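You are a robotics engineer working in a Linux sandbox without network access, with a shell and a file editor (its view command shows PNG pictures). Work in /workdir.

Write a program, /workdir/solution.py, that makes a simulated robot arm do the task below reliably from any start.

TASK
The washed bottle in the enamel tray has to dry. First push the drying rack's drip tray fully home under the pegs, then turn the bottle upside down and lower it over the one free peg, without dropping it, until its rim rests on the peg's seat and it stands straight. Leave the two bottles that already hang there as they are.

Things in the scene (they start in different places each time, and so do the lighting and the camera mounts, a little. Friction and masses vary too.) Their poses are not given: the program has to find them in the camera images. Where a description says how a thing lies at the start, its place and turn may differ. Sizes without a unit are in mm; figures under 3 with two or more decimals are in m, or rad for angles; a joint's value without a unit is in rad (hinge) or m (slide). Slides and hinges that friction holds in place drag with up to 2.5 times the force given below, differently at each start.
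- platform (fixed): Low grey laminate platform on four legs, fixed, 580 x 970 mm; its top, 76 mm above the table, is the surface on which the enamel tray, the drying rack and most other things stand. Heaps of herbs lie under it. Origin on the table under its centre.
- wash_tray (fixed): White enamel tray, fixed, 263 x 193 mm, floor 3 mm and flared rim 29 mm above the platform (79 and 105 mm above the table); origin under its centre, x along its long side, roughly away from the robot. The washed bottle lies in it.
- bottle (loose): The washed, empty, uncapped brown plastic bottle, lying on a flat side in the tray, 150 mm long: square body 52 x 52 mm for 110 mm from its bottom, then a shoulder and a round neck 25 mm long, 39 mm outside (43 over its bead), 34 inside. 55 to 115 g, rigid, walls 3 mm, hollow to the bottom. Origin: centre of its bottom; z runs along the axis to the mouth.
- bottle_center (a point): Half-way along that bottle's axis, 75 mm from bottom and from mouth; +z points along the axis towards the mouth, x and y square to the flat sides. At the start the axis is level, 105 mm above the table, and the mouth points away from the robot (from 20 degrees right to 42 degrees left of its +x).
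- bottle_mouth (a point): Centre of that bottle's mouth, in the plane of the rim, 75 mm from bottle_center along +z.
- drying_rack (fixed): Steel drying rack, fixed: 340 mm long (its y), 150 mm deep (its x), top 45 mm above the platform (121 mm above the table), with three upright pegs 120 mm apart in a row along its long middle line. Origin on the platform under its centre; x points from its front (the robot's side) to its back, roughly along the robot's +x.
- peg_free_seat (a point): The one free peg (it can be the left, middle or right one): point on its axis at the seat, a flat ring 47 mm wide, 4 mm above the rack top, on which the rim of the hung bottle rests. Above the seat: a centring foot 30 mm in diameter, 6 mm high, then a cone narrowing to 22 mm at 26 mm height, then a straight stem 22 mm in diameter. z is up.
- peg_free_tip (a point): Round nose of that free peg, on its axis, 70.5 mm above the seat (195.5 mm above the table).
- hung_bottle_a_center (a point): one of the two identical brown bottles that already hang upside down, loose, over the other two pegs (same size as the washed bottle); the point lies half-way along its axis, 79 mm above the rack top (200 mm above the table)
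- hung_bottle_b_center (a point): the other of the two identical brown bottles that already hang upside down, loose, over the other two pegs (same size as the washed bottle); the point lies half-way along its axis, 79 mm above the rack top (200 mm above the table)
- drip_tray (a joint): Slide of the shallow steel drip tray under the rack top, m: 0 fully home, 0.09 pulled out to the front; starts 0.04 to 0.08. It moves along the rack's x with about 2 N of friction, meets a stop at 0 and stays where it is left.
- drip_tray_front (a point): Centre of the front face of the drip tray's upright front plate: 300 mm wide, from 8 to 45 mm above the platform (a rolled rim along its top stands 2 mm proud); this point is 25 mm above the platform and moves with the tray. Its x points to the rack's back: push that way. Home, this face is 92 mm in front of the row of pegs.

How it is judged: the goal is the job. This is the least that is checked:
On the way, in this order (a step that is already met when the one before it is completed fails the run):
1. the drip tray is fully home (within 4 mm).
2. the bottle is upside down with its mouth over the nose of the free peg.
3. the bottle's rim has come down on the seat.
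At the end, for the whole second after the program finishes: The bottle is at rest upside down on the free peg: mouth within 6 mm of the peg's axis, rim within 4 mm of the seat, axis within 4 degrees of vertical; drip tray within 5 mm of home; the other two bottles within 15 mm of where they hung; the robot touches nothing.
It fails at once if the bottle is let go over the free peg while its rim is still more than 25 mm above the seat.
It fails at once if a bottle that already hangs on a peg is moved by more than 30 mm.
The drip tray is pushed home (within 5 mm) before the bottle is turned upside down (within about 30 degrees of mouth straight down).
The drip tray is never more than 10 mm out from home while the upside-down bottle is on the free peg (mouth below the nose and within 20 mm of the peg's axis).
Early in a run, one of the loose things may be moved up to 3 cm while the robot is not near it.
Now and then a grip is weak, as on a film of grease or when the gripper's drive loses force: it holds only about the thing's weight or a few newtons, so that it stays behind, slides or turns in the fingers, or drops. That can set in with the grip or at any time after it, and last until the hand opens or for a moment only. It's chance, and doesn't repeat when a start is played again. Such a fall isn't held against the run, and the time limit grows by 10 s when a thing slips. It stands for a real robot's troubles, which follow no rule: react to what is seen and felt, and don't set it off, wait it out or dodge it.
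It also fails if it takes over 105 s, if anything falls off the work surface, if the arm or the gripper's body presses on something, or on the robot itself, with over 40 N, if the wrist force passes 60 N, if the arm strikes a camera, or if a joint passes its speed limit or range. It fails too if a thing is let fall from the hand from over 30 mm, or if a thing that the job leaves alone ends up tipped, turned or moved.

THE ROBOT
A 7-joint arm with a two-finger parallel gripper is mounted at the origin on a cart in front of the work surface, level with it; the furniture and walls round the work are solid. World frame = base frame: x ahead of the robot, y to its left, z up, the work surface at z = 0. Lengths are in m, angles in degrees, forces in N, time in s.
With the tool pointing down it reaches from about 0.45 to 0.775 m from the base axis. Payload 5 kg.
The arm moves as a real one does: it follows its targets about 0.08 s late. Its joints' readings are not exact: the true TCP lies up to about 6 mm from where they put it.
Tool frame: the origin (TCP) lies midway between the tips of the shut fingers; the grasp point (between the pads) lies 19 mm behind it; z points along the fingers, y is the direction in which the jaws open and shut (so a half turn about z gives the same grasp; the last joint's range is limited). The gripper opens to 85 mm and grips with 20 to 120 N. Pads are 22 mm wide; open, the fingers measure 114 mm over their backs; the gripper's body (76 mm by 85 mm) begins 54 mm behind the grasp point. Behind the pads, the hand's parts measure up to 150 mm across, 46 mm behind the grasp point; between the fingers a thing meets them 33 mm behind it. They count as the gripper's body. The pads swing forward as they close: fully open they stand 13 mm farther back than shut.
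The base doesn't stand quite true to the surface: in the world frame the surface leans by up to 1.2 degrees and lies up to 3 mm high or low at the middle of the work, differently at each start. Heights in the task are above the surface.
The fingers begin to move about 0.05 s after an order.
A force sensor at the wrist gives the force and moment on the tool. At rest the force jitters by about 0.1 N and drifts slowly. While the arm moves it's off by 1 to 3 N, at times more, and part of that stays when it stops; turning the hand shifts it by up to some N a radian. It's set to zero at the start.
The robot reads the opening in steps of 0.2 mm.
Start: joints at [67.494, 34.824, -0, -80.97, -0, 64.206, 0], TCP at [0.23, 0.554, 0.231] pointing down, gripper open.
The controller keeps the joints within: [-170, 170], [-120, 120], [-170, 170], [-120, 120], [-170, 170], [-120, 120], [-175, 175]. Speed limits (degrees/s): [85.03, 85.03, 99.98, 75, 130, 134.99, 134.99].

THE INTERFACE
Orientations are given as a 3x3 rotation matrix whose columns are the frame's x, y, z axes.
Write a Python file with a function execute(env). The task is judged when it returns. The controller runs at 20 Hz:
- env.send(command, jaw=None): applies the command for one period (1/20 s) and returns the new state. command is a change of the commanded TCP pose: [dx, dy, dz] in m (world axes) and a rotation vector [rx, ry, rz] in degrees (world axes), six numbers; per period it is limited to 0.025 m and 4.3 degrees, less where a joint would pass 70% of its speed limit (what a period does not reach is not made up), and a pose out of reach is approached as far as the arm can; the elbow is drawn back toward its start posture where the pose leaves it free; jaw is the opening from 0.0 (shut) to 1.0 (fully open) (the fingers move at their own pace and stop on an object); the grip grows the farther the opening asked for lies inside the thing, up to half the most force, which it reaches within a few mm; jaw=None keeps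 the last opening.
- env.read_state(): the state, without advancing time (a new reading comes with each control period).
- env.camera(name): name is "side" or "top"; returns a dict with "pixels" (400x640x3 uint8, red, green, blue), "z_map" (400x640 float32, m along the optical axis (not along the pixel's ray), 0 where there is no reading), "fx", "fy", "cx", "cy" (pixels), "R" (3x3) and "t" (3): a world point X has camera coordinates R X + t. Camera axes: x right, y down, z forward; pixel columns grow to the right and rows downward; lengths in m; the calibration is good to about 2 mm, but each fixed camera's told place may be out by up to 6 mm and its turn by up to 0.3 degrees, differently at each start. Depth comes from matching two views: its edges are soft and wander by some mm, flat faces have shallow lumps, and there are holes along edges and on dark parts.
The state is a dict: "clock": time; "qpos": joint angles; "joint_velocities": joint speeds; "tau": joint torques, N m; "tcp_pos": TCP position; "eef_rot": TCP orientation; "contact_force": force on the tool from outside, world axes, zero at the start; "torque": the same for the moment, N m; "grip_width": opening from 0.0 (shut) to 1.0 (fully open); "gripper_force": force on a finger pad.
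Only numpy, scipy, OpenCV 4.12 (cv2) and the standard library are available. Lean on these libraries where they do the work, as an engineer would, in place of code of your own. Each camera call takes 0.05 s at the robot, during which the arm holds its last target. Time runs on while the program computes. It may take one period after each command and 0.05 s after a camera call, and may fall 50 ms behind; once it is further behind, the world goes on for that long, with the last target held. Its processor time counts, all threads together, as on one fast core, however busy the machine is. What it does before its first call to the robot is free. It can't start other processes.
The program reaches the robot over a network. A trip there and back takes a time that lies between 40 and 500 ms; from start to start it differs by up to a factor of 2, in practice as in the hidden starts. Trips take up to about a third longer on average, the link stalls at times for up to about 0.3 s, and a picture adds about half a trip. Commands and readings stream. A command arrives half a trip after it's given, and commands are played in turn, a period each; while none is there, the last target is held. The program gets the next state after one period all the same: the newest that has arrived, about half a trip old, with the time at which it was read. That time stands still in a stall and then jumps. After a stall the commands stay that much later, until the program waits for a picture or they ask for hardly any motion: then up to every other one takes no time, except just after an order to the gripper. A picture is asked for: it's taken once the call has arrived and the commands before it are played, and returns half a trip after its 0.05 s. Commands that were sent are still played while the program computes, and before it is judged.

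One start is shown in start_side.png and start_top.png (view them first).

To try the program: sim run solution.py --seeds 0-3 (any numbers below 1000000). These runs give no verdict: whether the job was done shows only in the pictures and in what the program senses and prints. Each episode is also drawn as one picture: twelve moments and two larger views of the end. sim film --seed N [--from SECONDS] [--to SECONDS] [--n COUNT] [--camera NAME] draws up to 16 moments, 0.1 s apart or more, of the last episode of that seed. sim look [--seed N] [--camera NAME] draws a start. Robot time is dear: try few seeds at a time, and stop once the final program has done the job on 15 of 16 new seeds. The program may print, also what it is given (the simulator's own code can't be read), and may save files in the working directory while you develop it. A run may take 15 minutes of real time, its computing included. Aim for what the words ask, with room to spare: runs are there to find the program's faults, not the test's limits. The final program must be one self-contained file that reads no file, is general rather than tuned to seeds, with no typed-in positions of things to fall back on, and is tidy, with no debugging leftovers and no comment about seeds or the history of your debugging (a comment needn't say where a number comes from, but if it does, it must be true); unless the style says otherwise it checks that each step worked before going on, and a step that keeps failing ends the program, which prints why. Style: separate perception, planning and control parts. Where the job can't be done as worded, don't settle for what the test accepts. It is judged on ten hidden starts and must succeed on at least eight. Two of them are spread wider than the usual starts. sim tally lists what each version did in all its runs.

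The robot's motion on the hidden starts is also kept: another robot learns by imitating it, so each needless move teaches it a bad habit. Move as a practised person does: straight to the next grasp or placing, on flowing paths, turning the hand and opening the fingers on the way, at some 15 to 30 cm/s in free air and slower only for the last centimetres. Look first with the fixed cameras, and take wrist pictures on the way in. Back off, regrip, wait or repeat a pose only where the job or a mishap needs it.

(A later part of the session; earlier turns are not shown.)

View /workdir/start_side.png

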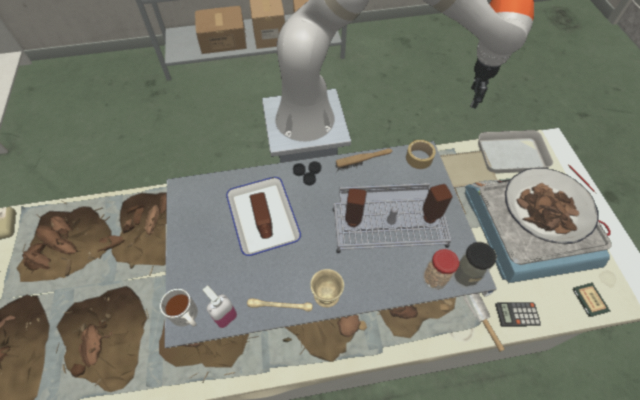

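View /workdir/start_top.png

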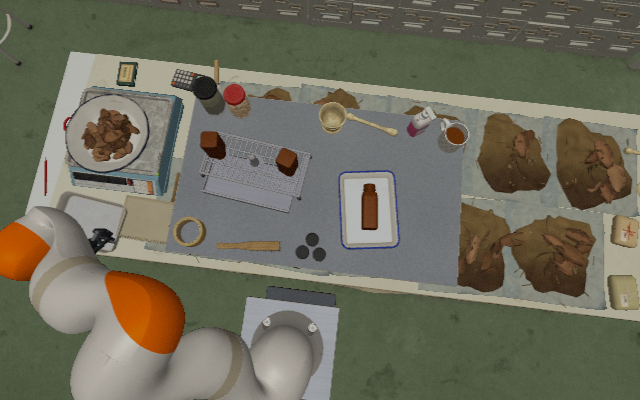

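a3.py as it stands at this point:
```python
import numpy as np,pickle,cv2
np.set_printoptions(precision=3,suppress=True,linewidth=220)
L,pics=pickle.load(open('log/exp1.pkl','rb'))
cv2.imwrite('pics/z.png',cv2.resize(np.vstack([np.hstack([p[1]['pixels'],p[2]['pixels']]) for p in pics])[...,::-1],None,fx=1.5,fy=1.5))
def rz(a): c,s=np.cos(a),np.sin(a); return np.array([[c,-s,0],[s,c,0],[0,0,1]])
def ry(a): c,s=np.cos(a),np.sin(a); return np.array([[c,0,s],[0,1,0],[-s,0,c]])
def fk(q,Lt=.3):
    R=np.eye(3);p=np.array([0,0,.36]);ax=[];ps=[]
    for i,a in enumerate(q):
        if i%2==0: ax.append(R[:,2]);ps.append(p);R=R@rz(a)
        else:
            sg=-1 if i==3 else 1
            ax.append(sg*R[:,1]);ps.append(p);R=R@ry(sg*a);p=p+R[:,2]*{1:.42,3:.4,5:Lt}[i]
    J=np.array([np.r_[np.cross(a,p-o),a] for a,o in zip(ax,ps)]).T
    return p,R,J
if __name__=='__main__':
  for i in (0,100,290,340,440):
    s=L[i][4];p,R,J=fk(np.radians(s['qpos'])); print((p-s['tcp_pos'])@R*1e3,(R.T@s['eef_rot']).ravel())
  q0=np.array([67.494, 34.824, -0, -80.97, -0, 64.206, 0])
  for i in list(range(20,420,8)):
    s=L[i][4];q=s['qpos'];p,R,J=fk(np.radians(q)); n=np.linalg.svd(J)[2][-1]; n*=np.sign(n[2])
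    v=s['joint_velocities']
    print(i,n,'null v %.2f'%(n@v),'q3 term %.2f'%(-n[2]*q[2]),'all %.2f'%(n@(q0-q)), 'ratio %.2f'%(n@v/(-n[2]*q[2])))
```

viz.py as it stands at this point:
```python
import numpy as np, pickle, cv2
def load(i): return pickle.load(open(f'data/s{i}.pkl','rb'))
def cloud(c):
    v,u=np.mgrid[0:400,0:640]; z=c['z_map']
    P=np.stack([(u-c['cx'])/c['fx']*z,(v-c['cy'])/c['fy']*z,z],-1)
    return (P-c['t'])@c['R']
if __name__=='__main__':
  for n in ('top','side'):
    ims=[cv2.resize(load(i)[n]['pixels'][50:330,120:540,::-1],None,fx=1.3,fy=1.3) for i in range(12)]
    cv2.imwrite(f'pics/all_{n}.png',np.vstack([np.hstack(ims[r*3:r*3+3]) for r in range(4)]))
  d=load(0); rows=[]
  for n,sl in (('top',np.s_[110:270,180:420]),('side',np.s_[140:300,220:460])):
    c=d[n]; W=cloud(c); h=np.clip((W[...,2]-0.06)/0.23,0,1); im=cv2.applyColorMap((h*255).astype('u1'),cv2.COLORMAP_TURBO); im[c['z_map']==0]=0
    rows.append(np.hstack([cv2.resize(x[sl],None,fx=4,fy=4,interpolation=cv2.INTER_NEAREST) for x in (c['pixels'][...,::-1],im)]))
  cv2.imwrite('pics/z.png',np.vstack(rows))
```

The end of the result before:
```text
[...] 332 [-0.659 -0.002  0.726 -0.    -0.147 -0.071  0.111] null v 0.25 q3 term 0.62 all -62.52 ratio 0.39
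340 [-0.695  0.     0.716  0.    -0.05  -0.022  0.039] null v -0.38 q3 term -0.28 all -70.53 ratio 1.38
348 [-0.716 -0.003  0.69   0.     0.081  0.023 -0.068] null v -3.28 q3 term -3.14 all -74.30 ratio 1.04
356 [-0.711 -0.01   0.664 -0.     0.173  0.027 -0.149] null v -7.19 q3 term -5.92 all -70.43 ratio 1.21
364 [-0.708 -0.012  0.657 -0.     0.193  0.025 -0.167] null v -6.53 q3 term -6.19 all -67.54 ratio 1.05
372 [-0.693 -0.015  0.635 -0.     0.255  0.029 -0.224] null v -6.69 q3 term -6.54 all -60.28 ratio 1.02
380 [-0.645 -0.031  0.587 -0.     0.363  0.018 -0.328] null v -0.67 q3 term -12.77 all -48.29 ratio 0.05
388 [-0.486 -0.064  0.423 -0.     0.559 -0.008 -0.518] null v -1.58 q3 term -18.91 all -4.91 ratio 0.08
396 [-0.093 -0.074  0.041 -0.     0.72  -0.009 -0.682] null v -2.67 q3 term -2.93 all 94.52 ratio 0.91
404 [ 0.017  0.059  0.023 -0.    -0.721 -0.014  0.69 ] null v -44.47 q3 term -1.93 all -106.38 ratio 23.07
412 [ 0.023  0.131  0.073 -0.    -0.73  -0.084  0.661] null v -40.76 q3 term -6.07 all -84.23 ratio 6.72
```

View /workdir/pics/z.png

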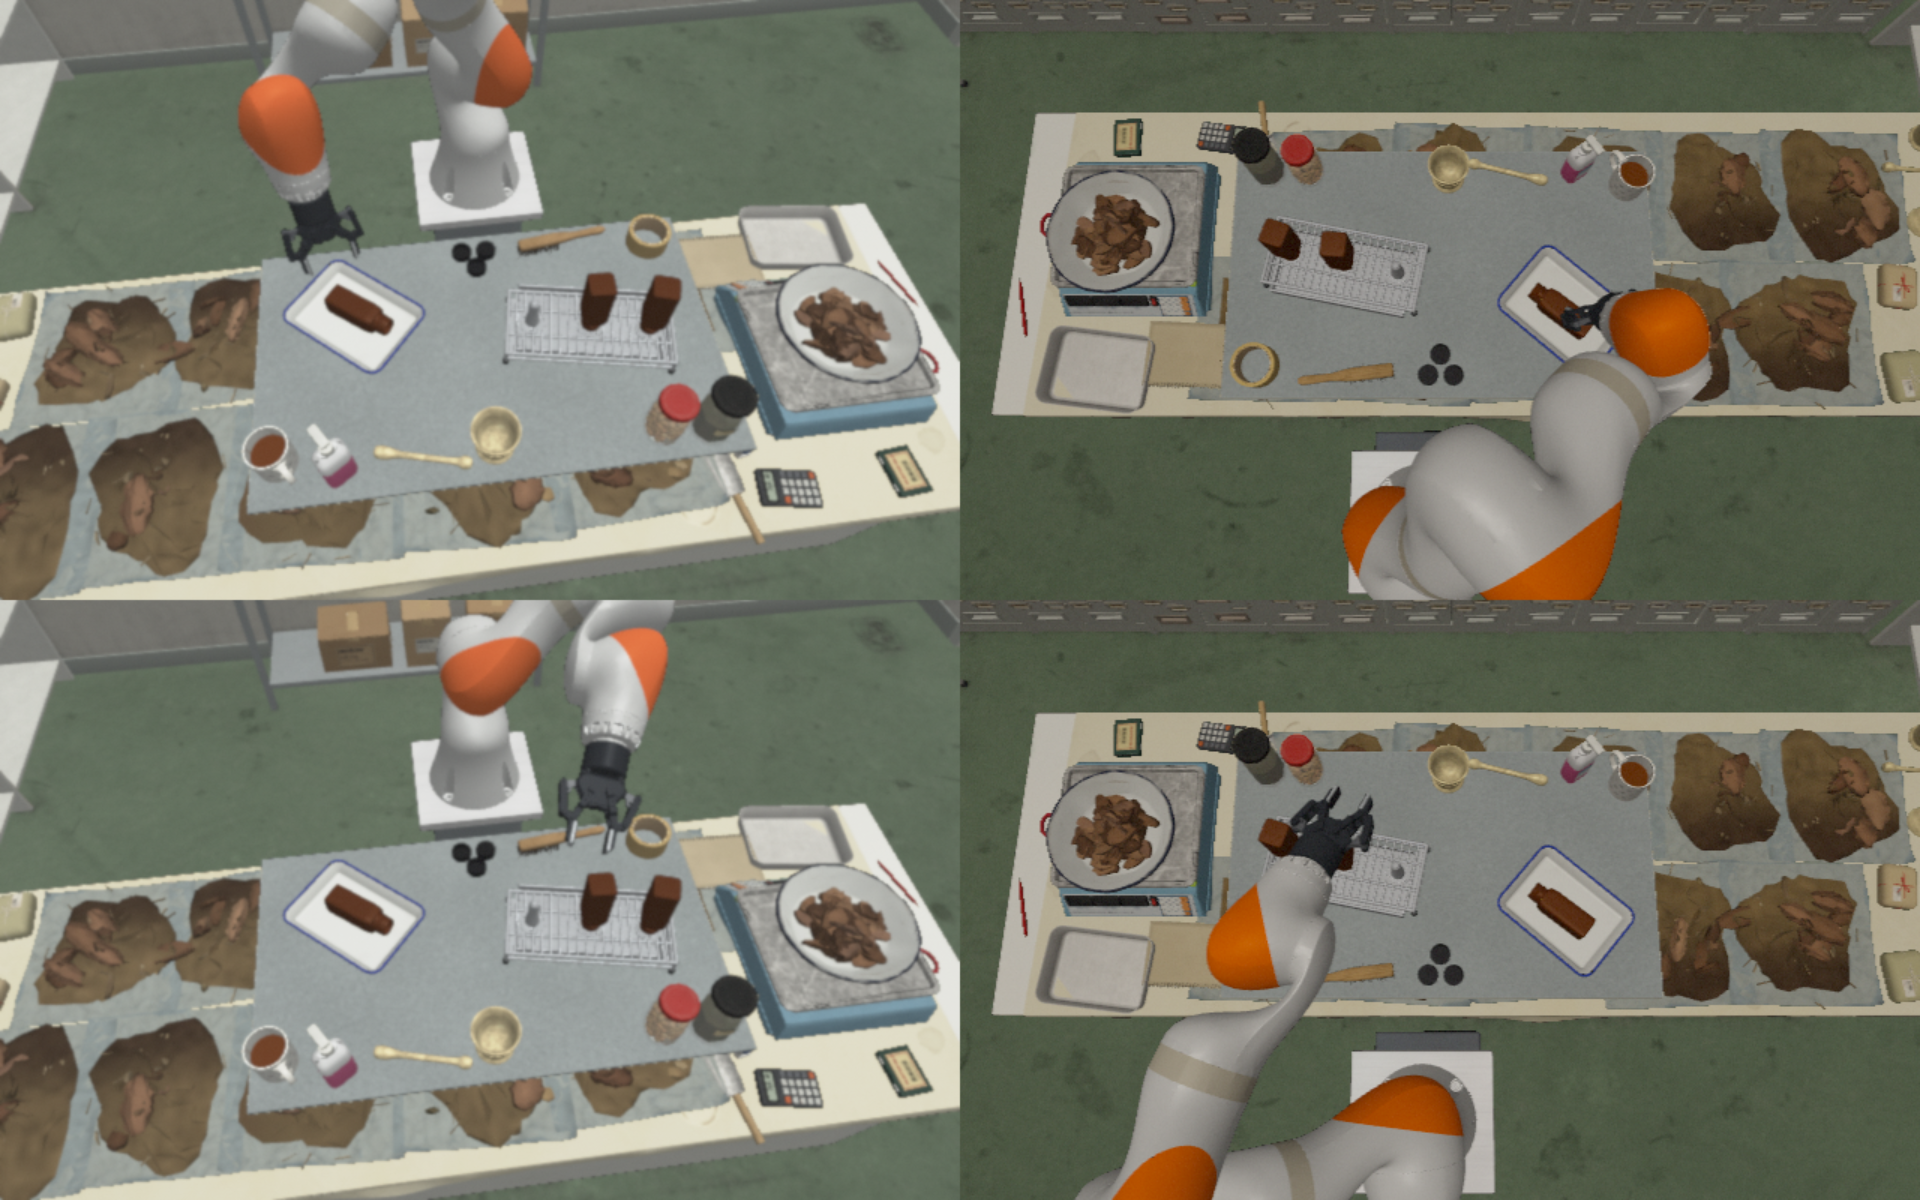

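```bash
cd /workdir; cat > feas.py <<'E'
import numpy as np
from scipy.spatial.transform import Rotation as Ro
def boxpts(x,y0,y1,z0,z1,st=.012):
    g=[np.linspace(a,b,max(2,int(abs(b-a)/st)+1)) for a,b in ((-x,x),(y0,y1),(z0,z1))]
    return np.stack(np.meshgrid(*g),-1).reshape(-1,3)
w=.066
H=np.vstack([boxpts(.011,w/2,w/2+.015,-.005,-.045),boxpts(.014,0,.068,-.052,-.11),boxpts(.02,0,.045,-.052,-.09)]); H=np.vstack([H,H*[1,-1,1]])
a=np.linspace(0,6.28,20)
H=np.vstack([H]+[np.c_[r*np.cos(a),q*np.sin(a),0*a+z] for z,r,q in [(z,.038,.043) for z in np.arange(-.073,-.175,-.012)]+[(z,.053,.053) for z in(-.174,-.19,-.21)]+[(z,.072,.072) for z in(-.24,-.27,-.3)]])
def tool(yaw,tilt): return Ro.from_euler('ZY',[yaw,-tilt],degrees=True).as_matrix()@np.diag([1,-1,-1.])
def j4(w): d=np.linalg.norm(w-[0,0,.36]); return np.degrees(np.arccos(np.clip((d*d-.42**2-.16)/(2*.42*.4),-1,1)))
def best(bc,by,peg,others,lim=117,s=.02):
    out=[]
    for al in range(5,61,5):
        R=tool(by,al); u=np.array([np.cos(np.radians(by)),np.sin(np.radians(by)),0]); G=np.r_[bc,.11]-u*(.075-s)
        jg=j4(G-R[:,2]*.2804)
        if jg>lim: continue
        for yaw in range(-90,91,4):
            R=tool(yaw,90-al); G=np.r_[peg,.275-s]; G=G-.005*np.r_[R[:2,2],0]/np.linalg.norm(R[:2,2]); jp=j4(G-R[:,2]*.2804)
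            if jp>lim: continue
            P=G+R[:,2]*.019+H@R.T; c=1
            for o in others:
                d=np.maximum(np.c_[np.linalg.norm(P[:,:2]-o,axis=1)-.034,P[:,2]-.275],0); c=min(c,np.linalg.norm(d,axis=1).min())
            out.append((round(c*1e3),al,yaw,round(jg),round(jp)))
    return max(out) if out else None
S=[((.452,-.307),51,(.559,.164),(.58,.283),-1),((.511,-.178),17,(.628,.09),(.585,.322),0),((.556,-.324),30,(.59,.114),(.629,.35),0),((.535,-.254),3,(.623,-.03),(.619,.09),1),((.508,-.332),0,(.61,.136),(.63,.252),-1),((.418,-.377),3,(.603,.011),(.613,.131),1),((.445,-.31),33,(.58,-.08),(.587,.037),1),((.433,-.264),19,(.582,.142),(.596,.262),-1),((.523,-.258),-12,(.647,.167),(.635,.288),-1),((.458,-.386),-3,(.603,.062),(.59,.178),1),((.46,-.409),-20,(.566,.025),(.598,.263),0),((.456,-.282),7,(.534,.12),(.58,.355),0)]
for i,(bc,by,a,b,k) in enumerate(S):
    a,b=np.array(a),np.array(b); peg={0:(a+b)/2,1:2*b-a,-1:2*a-b}[k]
    row=[a,b,peg]; row.sort(key=lambda p:p[1])
    print(i,k,peg.round(2),best(bc,by,peg,[a,b]),'| each peg:',[best(bc,by,row[j],[row[m] for m in range(3) if m!=j]) for j in range(3)])
E
python3 feas.py
```

```text
0 -1 [0.54 0.05] (81, 5, 82, 96, 94) | each peg: [(81, 5, 82, 96, 94), (27, 60, 50, 84, 107), (76, 5, -90, 96, 12)]
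1 0 [0.61 0.21] (5, 20, -14, 117, 115) | each peg: [(73, 5, 90, 108, 72), (5, 20, -14, 117, 115), (78, 5, -78, 108, 24)]
2 0 [0.61 0.23] (29, 5, -10, 84, 115) | each peg: [(80, 5, 82, 84, 90), (29, 5, -10, 84, 115), (75, 5, -90, 84, 0)]
3 1 [0.62 0.21] (80, 5, -86, 101, 37) | each peg: [(80, 5, 90, 101, 62), (8, 30, -22, 117, 117), (80, 5, -86, 101, 37)]
4 -1 [0.59 0.02] (78, 5, 82, 97, 83) | each peg: [(78, 5, 82, 97, 83), (23, 40, -10, 117, 116), (73, 5, -90, 97, 0)]
5 1 [0.62 0.25] (78, 10, -90, 106, 0) | each peg: [(81, 5, 86, 103, 75), (25, 40, -6, 117, 117), (78, 10, -90, 106, 0)]
6 1 [0.59 0.15] (76, 5, -90, 102, 50) | each peg: [(78, 5, 86, 102, 70), (25, 60, 54, 101, 100), (76, 5, -90, 102, 50)]
7 -1 [0.57 0.02] (81, 5, 82, 112, 87) | each peg: [(81, 5, 82, 112, 87), (12, 5, -26, 112, 117), (78, 5, -90, 112, 15)]
8 -1 [0.66 0.05] (79, 5, 90, 104, 61) | each peg: [(79, 5, 90, 104, 61), (15, 20, -10, 115, 115), (81, 10, -86, 108, 0)]
9 1 [0.58 0.29] (77, 5, -82, 98, 30) | each peg: [(74, 5, 90, 98, 76), (12, 40, -6, 116, 117), (77, 5, -82, 98, 30)]
10 0 [0.58 0.14] (12, 30, -26, 115, 115) | each peg: [(81, 5, 82, 97, 88), (12, 30, -26, 115, 115), (76, 10, -90, 101, 17)]
11 0 [0.56 0.24] (21, 10, -18, 112, 115) | each peg: [(80, 5, 78, 109, 104), (21, 10, -18, 112, 115), (74, 5, -90, 109, 0)]
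```

```bash
cd /workdir; cat > a4.py <<'E'
import numpy as np,pickle
from a3 import fk
from scipy.spatial.transform import Rotation as Ro
from scipy.optimize import least_squares
np.set_printoptions(precision=2,suppress=True,linewidth=220)
L,_=pickle.load(open('log/exp1.pkl','rb'))
lim=np.array([170,120,170,120,170,120,175.])
Q=np.array([l[4]['qpos'] for l in L]);T=np.array([l[4]['clock'] for l in L])
# null-space velocity from finite differences, regress on candidate terms
rows=[];y=[]
for i in list(range(114,184,5))+list(range(280,290,3))+list(range(16,46,6))+list(range(220,276,6))+list(range(306,368,6)):
    a,b=i-3,i+3; q=(Q[a]+Q[b])/2; n=np.linalg.svd(fk(np.radians(q))[2])[2][-1]; n*=np.sign(n[2])
    v=(Q[b]-Q[a])/(T[b]-T[a]); print(i,q.round(0),n,'%.2f %.2f'%(n@v,-n[2]*q[2]), ' extra/n7 %.1f extra/n5 %.1f'%((n@v+n[2]*q[2])/n[6],(n@v+n[2]*q[2])/n[4]))
E
python3 a4.py
cat > a5.py <<'E'
from viz import *
rows=[]
for n in ('top','side'):
  r=[]
  for i,p in ((5,(.418,-.377,.105)),(10,(.46,-.409,.105)),(8,(.523,-.258,.105)),(10,(.566,.025,.2)),(11,(.58,.355,.2))):
    c=load(i)[n]; X=c['R']@p+c['t']; u,v=int(X[0]/X[2]*c['fx']+c['cx']),int(X[1]/X[2]*c['fy']+c['cy'])
    r.append(cv2.resize(c['pixels'][v-32:v+32,u-24:u+24,::-1],None,fx=8,fy=8,interpolation=cv2.INTER_NEAREST)); print(n,i,c['pixels'][v,u-13:u+14:2].tolist())
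  rows.append(np.hstack(r))
cv2.imwrite('pics/z.png',np.vstack(rows))
E
python3 a5.py
```

View /workdir/pics/z.png

```text
114 [  35.   35.   -9. -103.    8.   42.   33.] [-0.46 -0.04  0.6  -0.   -0.51 -0.04  0.41] 4.90 5.25  extra/n7 -0.9 extra/n5 0.7
119 [  35.   36.   -8. -102.    7.   43.   33.] [-0.45 -0.04  0.6  -0.   -0.51 -0.03  0.41] 4.59 4.84  extra/n7 -0.6 extra/n5 0.5
124 [  34.   36.   -7. -102.    6.   43.   33.] [-0.45 -0.03  0.6   0.   -0.51 -0.03  0.41] 4.24 4.46  extra/n7 -0.5 extra/n5 0.4
129 [  33.   36.   -7. -102.    6.   43.   34.] [-0.45 -0.03  0.6   0.   -0.51 -0.03  0.41] 3.88 4.08  extra/n7 -0.5 extra/n5 0.4
134 [  33.   36.   -6. -102.    5.   43.   34.] [-0.45 -0.03  0.6  -0.   -0.52 -0.03  0.41] 3.56 3.74  extra/n7 -0.4 extra/n5 0.3
139 [  32.   36.   -6. -101.    5.   43.   34.] [-0.45 -0.03  0.6  -0.   -0.52 -0.02  0.41] 3.29 3.46  extra/n7 -0.4 extra/n5 0.3
144 [  32.   36.   -5. -101.    5.   43.   34.] [-0.45 -0.02  0.6  -0.   -0.52 -0.02  0.41] 3.04 3.19  extra/n7 -0.4 extra/n5 0.3
149 [  31.   36.   -5. -101.    4.   43.   34.] [-0.45 -0.02  0.6   0.   -0.52 -0.02  0.41] 2.79 2.93  extra/n7 -0.3 extra/n5 0.3
154 [  31.   36.   -4. -100.    4.   43.   34.] [-0.45 -0.02  0.6   0.   -0.52 -0.02  0.41] 2.55 2.67  extra/n7 -0.3 extra/n5 0.2
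159 [  30.   37.   -4. -100.    4.   44.   35.] [-0.45 -0.02  0.6   0.   -0.52 -0.02  0.41] 2.34 2.44  extra/n7 -0.3 extra/n5 0.2
164 [  30.   37.   -4. -100.    3.   44.   35.] [-0.45 -0.02  0.6  -0.   -0.52 -0.02  0.41] 2.16 2.24  extra/n7 -0.2 extra/n5 0.1
169 [  30.   37.   -3. -100.    3.   44.   35.] [-0.45 -0.02  0.6   0.   -0.52 -0.01  0.41] 2.00 2.04  extra/n7 -0.1 extra/n5 0.1
174 [  29.   37.   -3. -100.    3.   44.   35.] [-0.45 -0.01  0.6   0.   -0.52 -0.01  0.41] 1.82 1.84  extra/n7 -0.1 extra/n5 0.0
179 [  29.   37.   -3. -100.    3.   44.   35.] [-0.45 -0.01  0.6  -0.   -0.52 -0.01  0.41] 1.66 1.68  extra/n7 -0.0 extra/n5 0.0
280 [-38.  24. -10. -99.  28.  53. -83.] [-0.55 -0.04  0.71 -0.   -0.35 -0.11  0.26] 8.93 7.03  extra/n7 7.3 extra/n5 -5.5
283 [-39.  24.  -9. -98.  28.  53. -83.] [-0.55 -0.04  0.71  0.   -0.35 -0.11  0.26] 8.57 6.39  extra/n7 8.3 extra/n5 -6.2
286 [-40.  24.  -8. -98.  27.  53. -83.] [-0.55 -0.03  0.7   0.   -0.35 -0.11  0.26] 8.12 5.71  extra/n7 9.2 extra/n5 -6.9
289 [-40.  24.  -7. -98.  27.  53. -82.] [-0.55 -0.03  0.7  -0.   -0.35 -0.11  0.26] 7.80 5.21  extra/n7 9.8 extra/n5 -7.4
16 [ 66.  32.  -2. -86.   1.  62.   6.] [-0.49 -0.01  0.7   0.   -0.42 -0.01  0.31] 1.07 1.59  extra/n7 -1.7 extra/n5 1.2
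22 [ 65.  29.  -5. -91.   3.  60.  11.] [-0.51 -0.02  0.7   0.   -0.39 -0.01  0.3 ] 2.23 3.21  extra/n7 -3.3 extra/n5 2.5
28 [ 62.  26.  -7. -97.   4.  57.  18.] [-0.53 -0.03  0.7  -0.   -0.37 -0.02  0.29] 3.58 5.21  extra/n7 -5.5 extra/n5 4.4
34 [  59.   23.  -10. -102.    5.   55.   25.] [-0.56 -0.04  0.7  -0.   -0.34 -0.02  0.28] 4.86 7.37  extra/n7 -8.8 extra/n5 7.4
40 [  56.   21.  -13. -106.    6.   53.   31.] [-0.57 -0.05  0.7  -0.   -0.32 -0.02  0.28] 5.46 9.22  extra/n7 -13.6 extra/n5 11.7
220 [ 30.  19.  -2. -90.   1.  71.  38.] [-0.58 -0.01  0.75 -0.   -0.25 -0.    0.21] 0.81 1.31  extra/n7 -2.4 extra/n5 2.0
226 [ 29.  17.  -2. -91.   0.  71.  36.] [-0.59 -0.01  0.75 -0.   -0.23 -0.    0.19] 0.84 1.41  extra/n7 -2.9 extra/n5 2.4
232 [ 26.  15.  -3. -95.   0.  68.  31.] [-0.61 -0.01  0.74  0.   -0.21 -0.    0.18] 1.12 1.94  extra/n7 -4.6 extra/n5 3.9
238 [  21.   11.   -4. -101.    0.   64.   21.] [-0.64 -0.01  0.74 -0.   -0.17 -0.    0.15] 1.76 3.03  extra/n7 -8.6 extra/n5 7.5
244 [  14.    8.   -7. -106.    2.   59.    8.] [-0.66 -0.01  0.73 -0.   -0.13 -0.    0.12] 1.82 4.92  extra/n7 -25.8 extra/n5 23.2
250 [   5.    7.  -10. -110.    5.   54.  -12.] [-0.67 -0.02  0.73 -0.   -0.12 -0.01  0.11] 2.84 7.54  extra/n7 -42.1 extra/n5 37.8
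256 [  -6.    9.  -14. -111.   12.   51.  -34.] [-0.65 -0.03  0.72  0.   -0.16 -0.02  0.14] 2.69 9.93  extra/n7 -51.4 extra/n5 45.2
262 [ -16.   13.  -15. -109.   19.   50.  -55.] [-0.62 -0.04  0.72  0.   -0.23 -0.05  0.19] 2.74 10.95  extra/n7 -43.1 extra/n5 36.4
268 [ -26.   18.  -14. -105.   25.   51.  -70.] [-0.59 -0.05  0.71  0.   -0.28 -0.08  0.23] 8.41 10.30  extra/n7 -8.3 extra/n5 6.7
274 [ -33.   22.  -12. -101.   28.   52.  -79.] [-0.56 -0.04  0.71  0.   -0.33 -0.1   0.25] 9.31 8.64  extra/n7 2.7 extra/n5 -2.0
306 [-43.  23.  -3. -99.  26.  52. -78.] [-0.55 -0.01  0.71 -0.   -0.34 -0.1   0.26] 5.86 2.28  extra/n7 13.9 extra/n5 -10.5
312 [ -44.   21.   -2. -100.   29.   52.  -71.] [-0.57 -0.01  0.71 -0.   -0.32 -0.1   0.24] 5.20 1.75  extra/n7 14.3 extra/n5 -10.8
318 [ -44.   19.   -2. -102.   32.   52.  -62.] [-0.59 -0.01  0.72 -0.   -0.29 -0.11  0.22] 5.21 1.37  extra/n7 17.8 extra/n5 -13.4
324 [ -43.   15.   -1. -105.   37.   50.  -49.] [-0.61 -0.    0.72  0.   -0.24 -0.1   0.18] 4.65 1.00  extra/n7 20.5 extra/n5 -15.4
330 [ -41.   10.   -1. -109.   41.   46.  -33.] [-0.65 -0.    0.73 -0.   -0.17 -0.08  0.13] 1.55 0.70  extra/n7 6.6 extra/n5 -5.0
336 [ -38.    5.   -0. -113.   43.   41.  -15.] [-0.68 -0.    0.72 -0.   -0.1  -0.05  0.07] 0.43 0.18  extra/n7 3.3 extra/n5 -2.5
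342 [ -35.    1.    2. -116.   41.   34.    7.] [-0.7   0.    0.71 -0.   -0.02 -0.01  0.01] -0.51 -1.07  extra/n7 45.3 extra/n5 -36.0
348 [ -32.   -3.    5. -117.   35.   29.   31.] [-0.72 -0.    0.69 -0.    0.07  0.02 -0.06] -3.13 -3.15  extra/n7 -0.2 extra/n5 0.2
354 [ -31.   -5.    8. -117.   26.   26.   52.] [-0.71 -0.01  0.67 -0.    0.15  0.03 -0.13] -6.64 -5.24  extra/n7 10.9 extra/n5 -9.3
360 [ -30.   -6.    9. -117.   21.   25.   63.] [-0.71 -0.01  0.66  0.    0.19  0.03 -0.16] -4.98 -6.19  extra/n7 -7.6 extra/n5 6.6
366 [ -29.   -6.   10. -118.   20.   24.   68.] [-0.71 -0.01  0.65  0.    0.21  0.03 -0.18] -6.04 -6.28  extra/n7 -1.3 extra/n5 1.1
top 5 [[168, 170, 169], [167, 170, 170], [168, 170, 171], [40, 31, 24], [54, 21, 11], [108, 59, 29], [123, 70, 42], [117, 65, 32], [119, 67, 34], [119, 66, 34], [117, 66, 34], [94, 40, 8], [155, 156, 154], [167, 169, 170]]
top 10 [[191, 190, 182], [191, 192, 184], [191, 190, 182], [65, 53, 42], [76, 44, 31], [102, 59, 39], [105, 61, 38], [109, 67, 45], [106, 65, 43], [107, 66, 46], [105, 61, 36], [102, 58, 38], [149, 142, 130], [191, 192, 182]]
top 8 [[172, 175, 175], [174, 175, 172], [174, 176, 175], [151, 152, 151], [63, 27, 4], [103, 52, 21], [107, 59, 31], [104, 54, 20], [105, 54, 24], [106, 53, 25], [103, 54, 28], [85, 39, 13], [166, 168, 166], [171, 174, 174]]
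top 10 [[135, 133, 130], [115, 106, 100], [87, 51, 37], [101, 63, 44], [99, 60, 40], [102, 62, 47], [100, 62, 44], [102, 64, 48], [101, 62, 42], [91, 56, 40], [55, 41, 36], [74, 59, 51], [116, 114, 114], [132, 129, 128]]
top 11 [[86, 43, 17], [84, 38, 18], [84, 45, 26], [84, 44, 19], [83, 43, 12], [85, 41, 13], [81, 40, 20], [31, 8, 10], [29, 12, 3], [28, 12, 5], [27, 0, 1], [30, 15, 7], [34, 18, 13], [116, 122, 116]]
side 5 [[225, 229, 232], [222, 227, 230], [163, 151, 148], [118, 67, 43], [123, 71, 47], [122, 69, 46], [122, 70, 47], [122, 70, 46], [120, 70, 45], [107, 61, 39], [65, 47, 42], [166, 168, 171], [225, 230, 232], [225, 229, 232]]
side 10 [[226, 223, 213], [147, 128, 115], [115, 84, 69], [118, 87, 71], [116, 85, 69], [118, 86, 71], [118, 87, 71], [118, 86, 71], [115, 87, 73], [101, 78, 68], [84, 74, 65], [82, 73, 65], [85, 75, 68], [160, 155, 144]]
side 8 [[225, 229, 224], [211, 214, 207], [122, 96, 85], [118, 82, 70], [120, 84, 71], [120, 84, 70], [119, 83, 69], [120, 83, 69], [122, 86, 71], [103, 76, 67], [78, 70, 67], [163, 165, 158], [224, 229, 225], [225, 229, 225]]
side 10 [[161, 162, 160], [175, 176, 175], [173, 173, 172], [137, 136, 134], [99, 92, 87], [91, 83, 77], [89, 79, 75], [87, 78, 74], [86, 77, 72], [85, 75, 71], [84, 74, 69], [84, 74, 68], [91, 81, 77], [154, 153, 151]]
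side 11 [[195, 197, 195], [167, 169, 168], [67, 61, 58], [58, 51, 47], [59, 52, 47], [60, 50, 44], [65, 53, 46], [74, 54, 46], [80, 58, 47], [80, 57, 47], [79, 55, 45], [79, 54, 44], [80, 56, 46], [78, 54, 44]]
```

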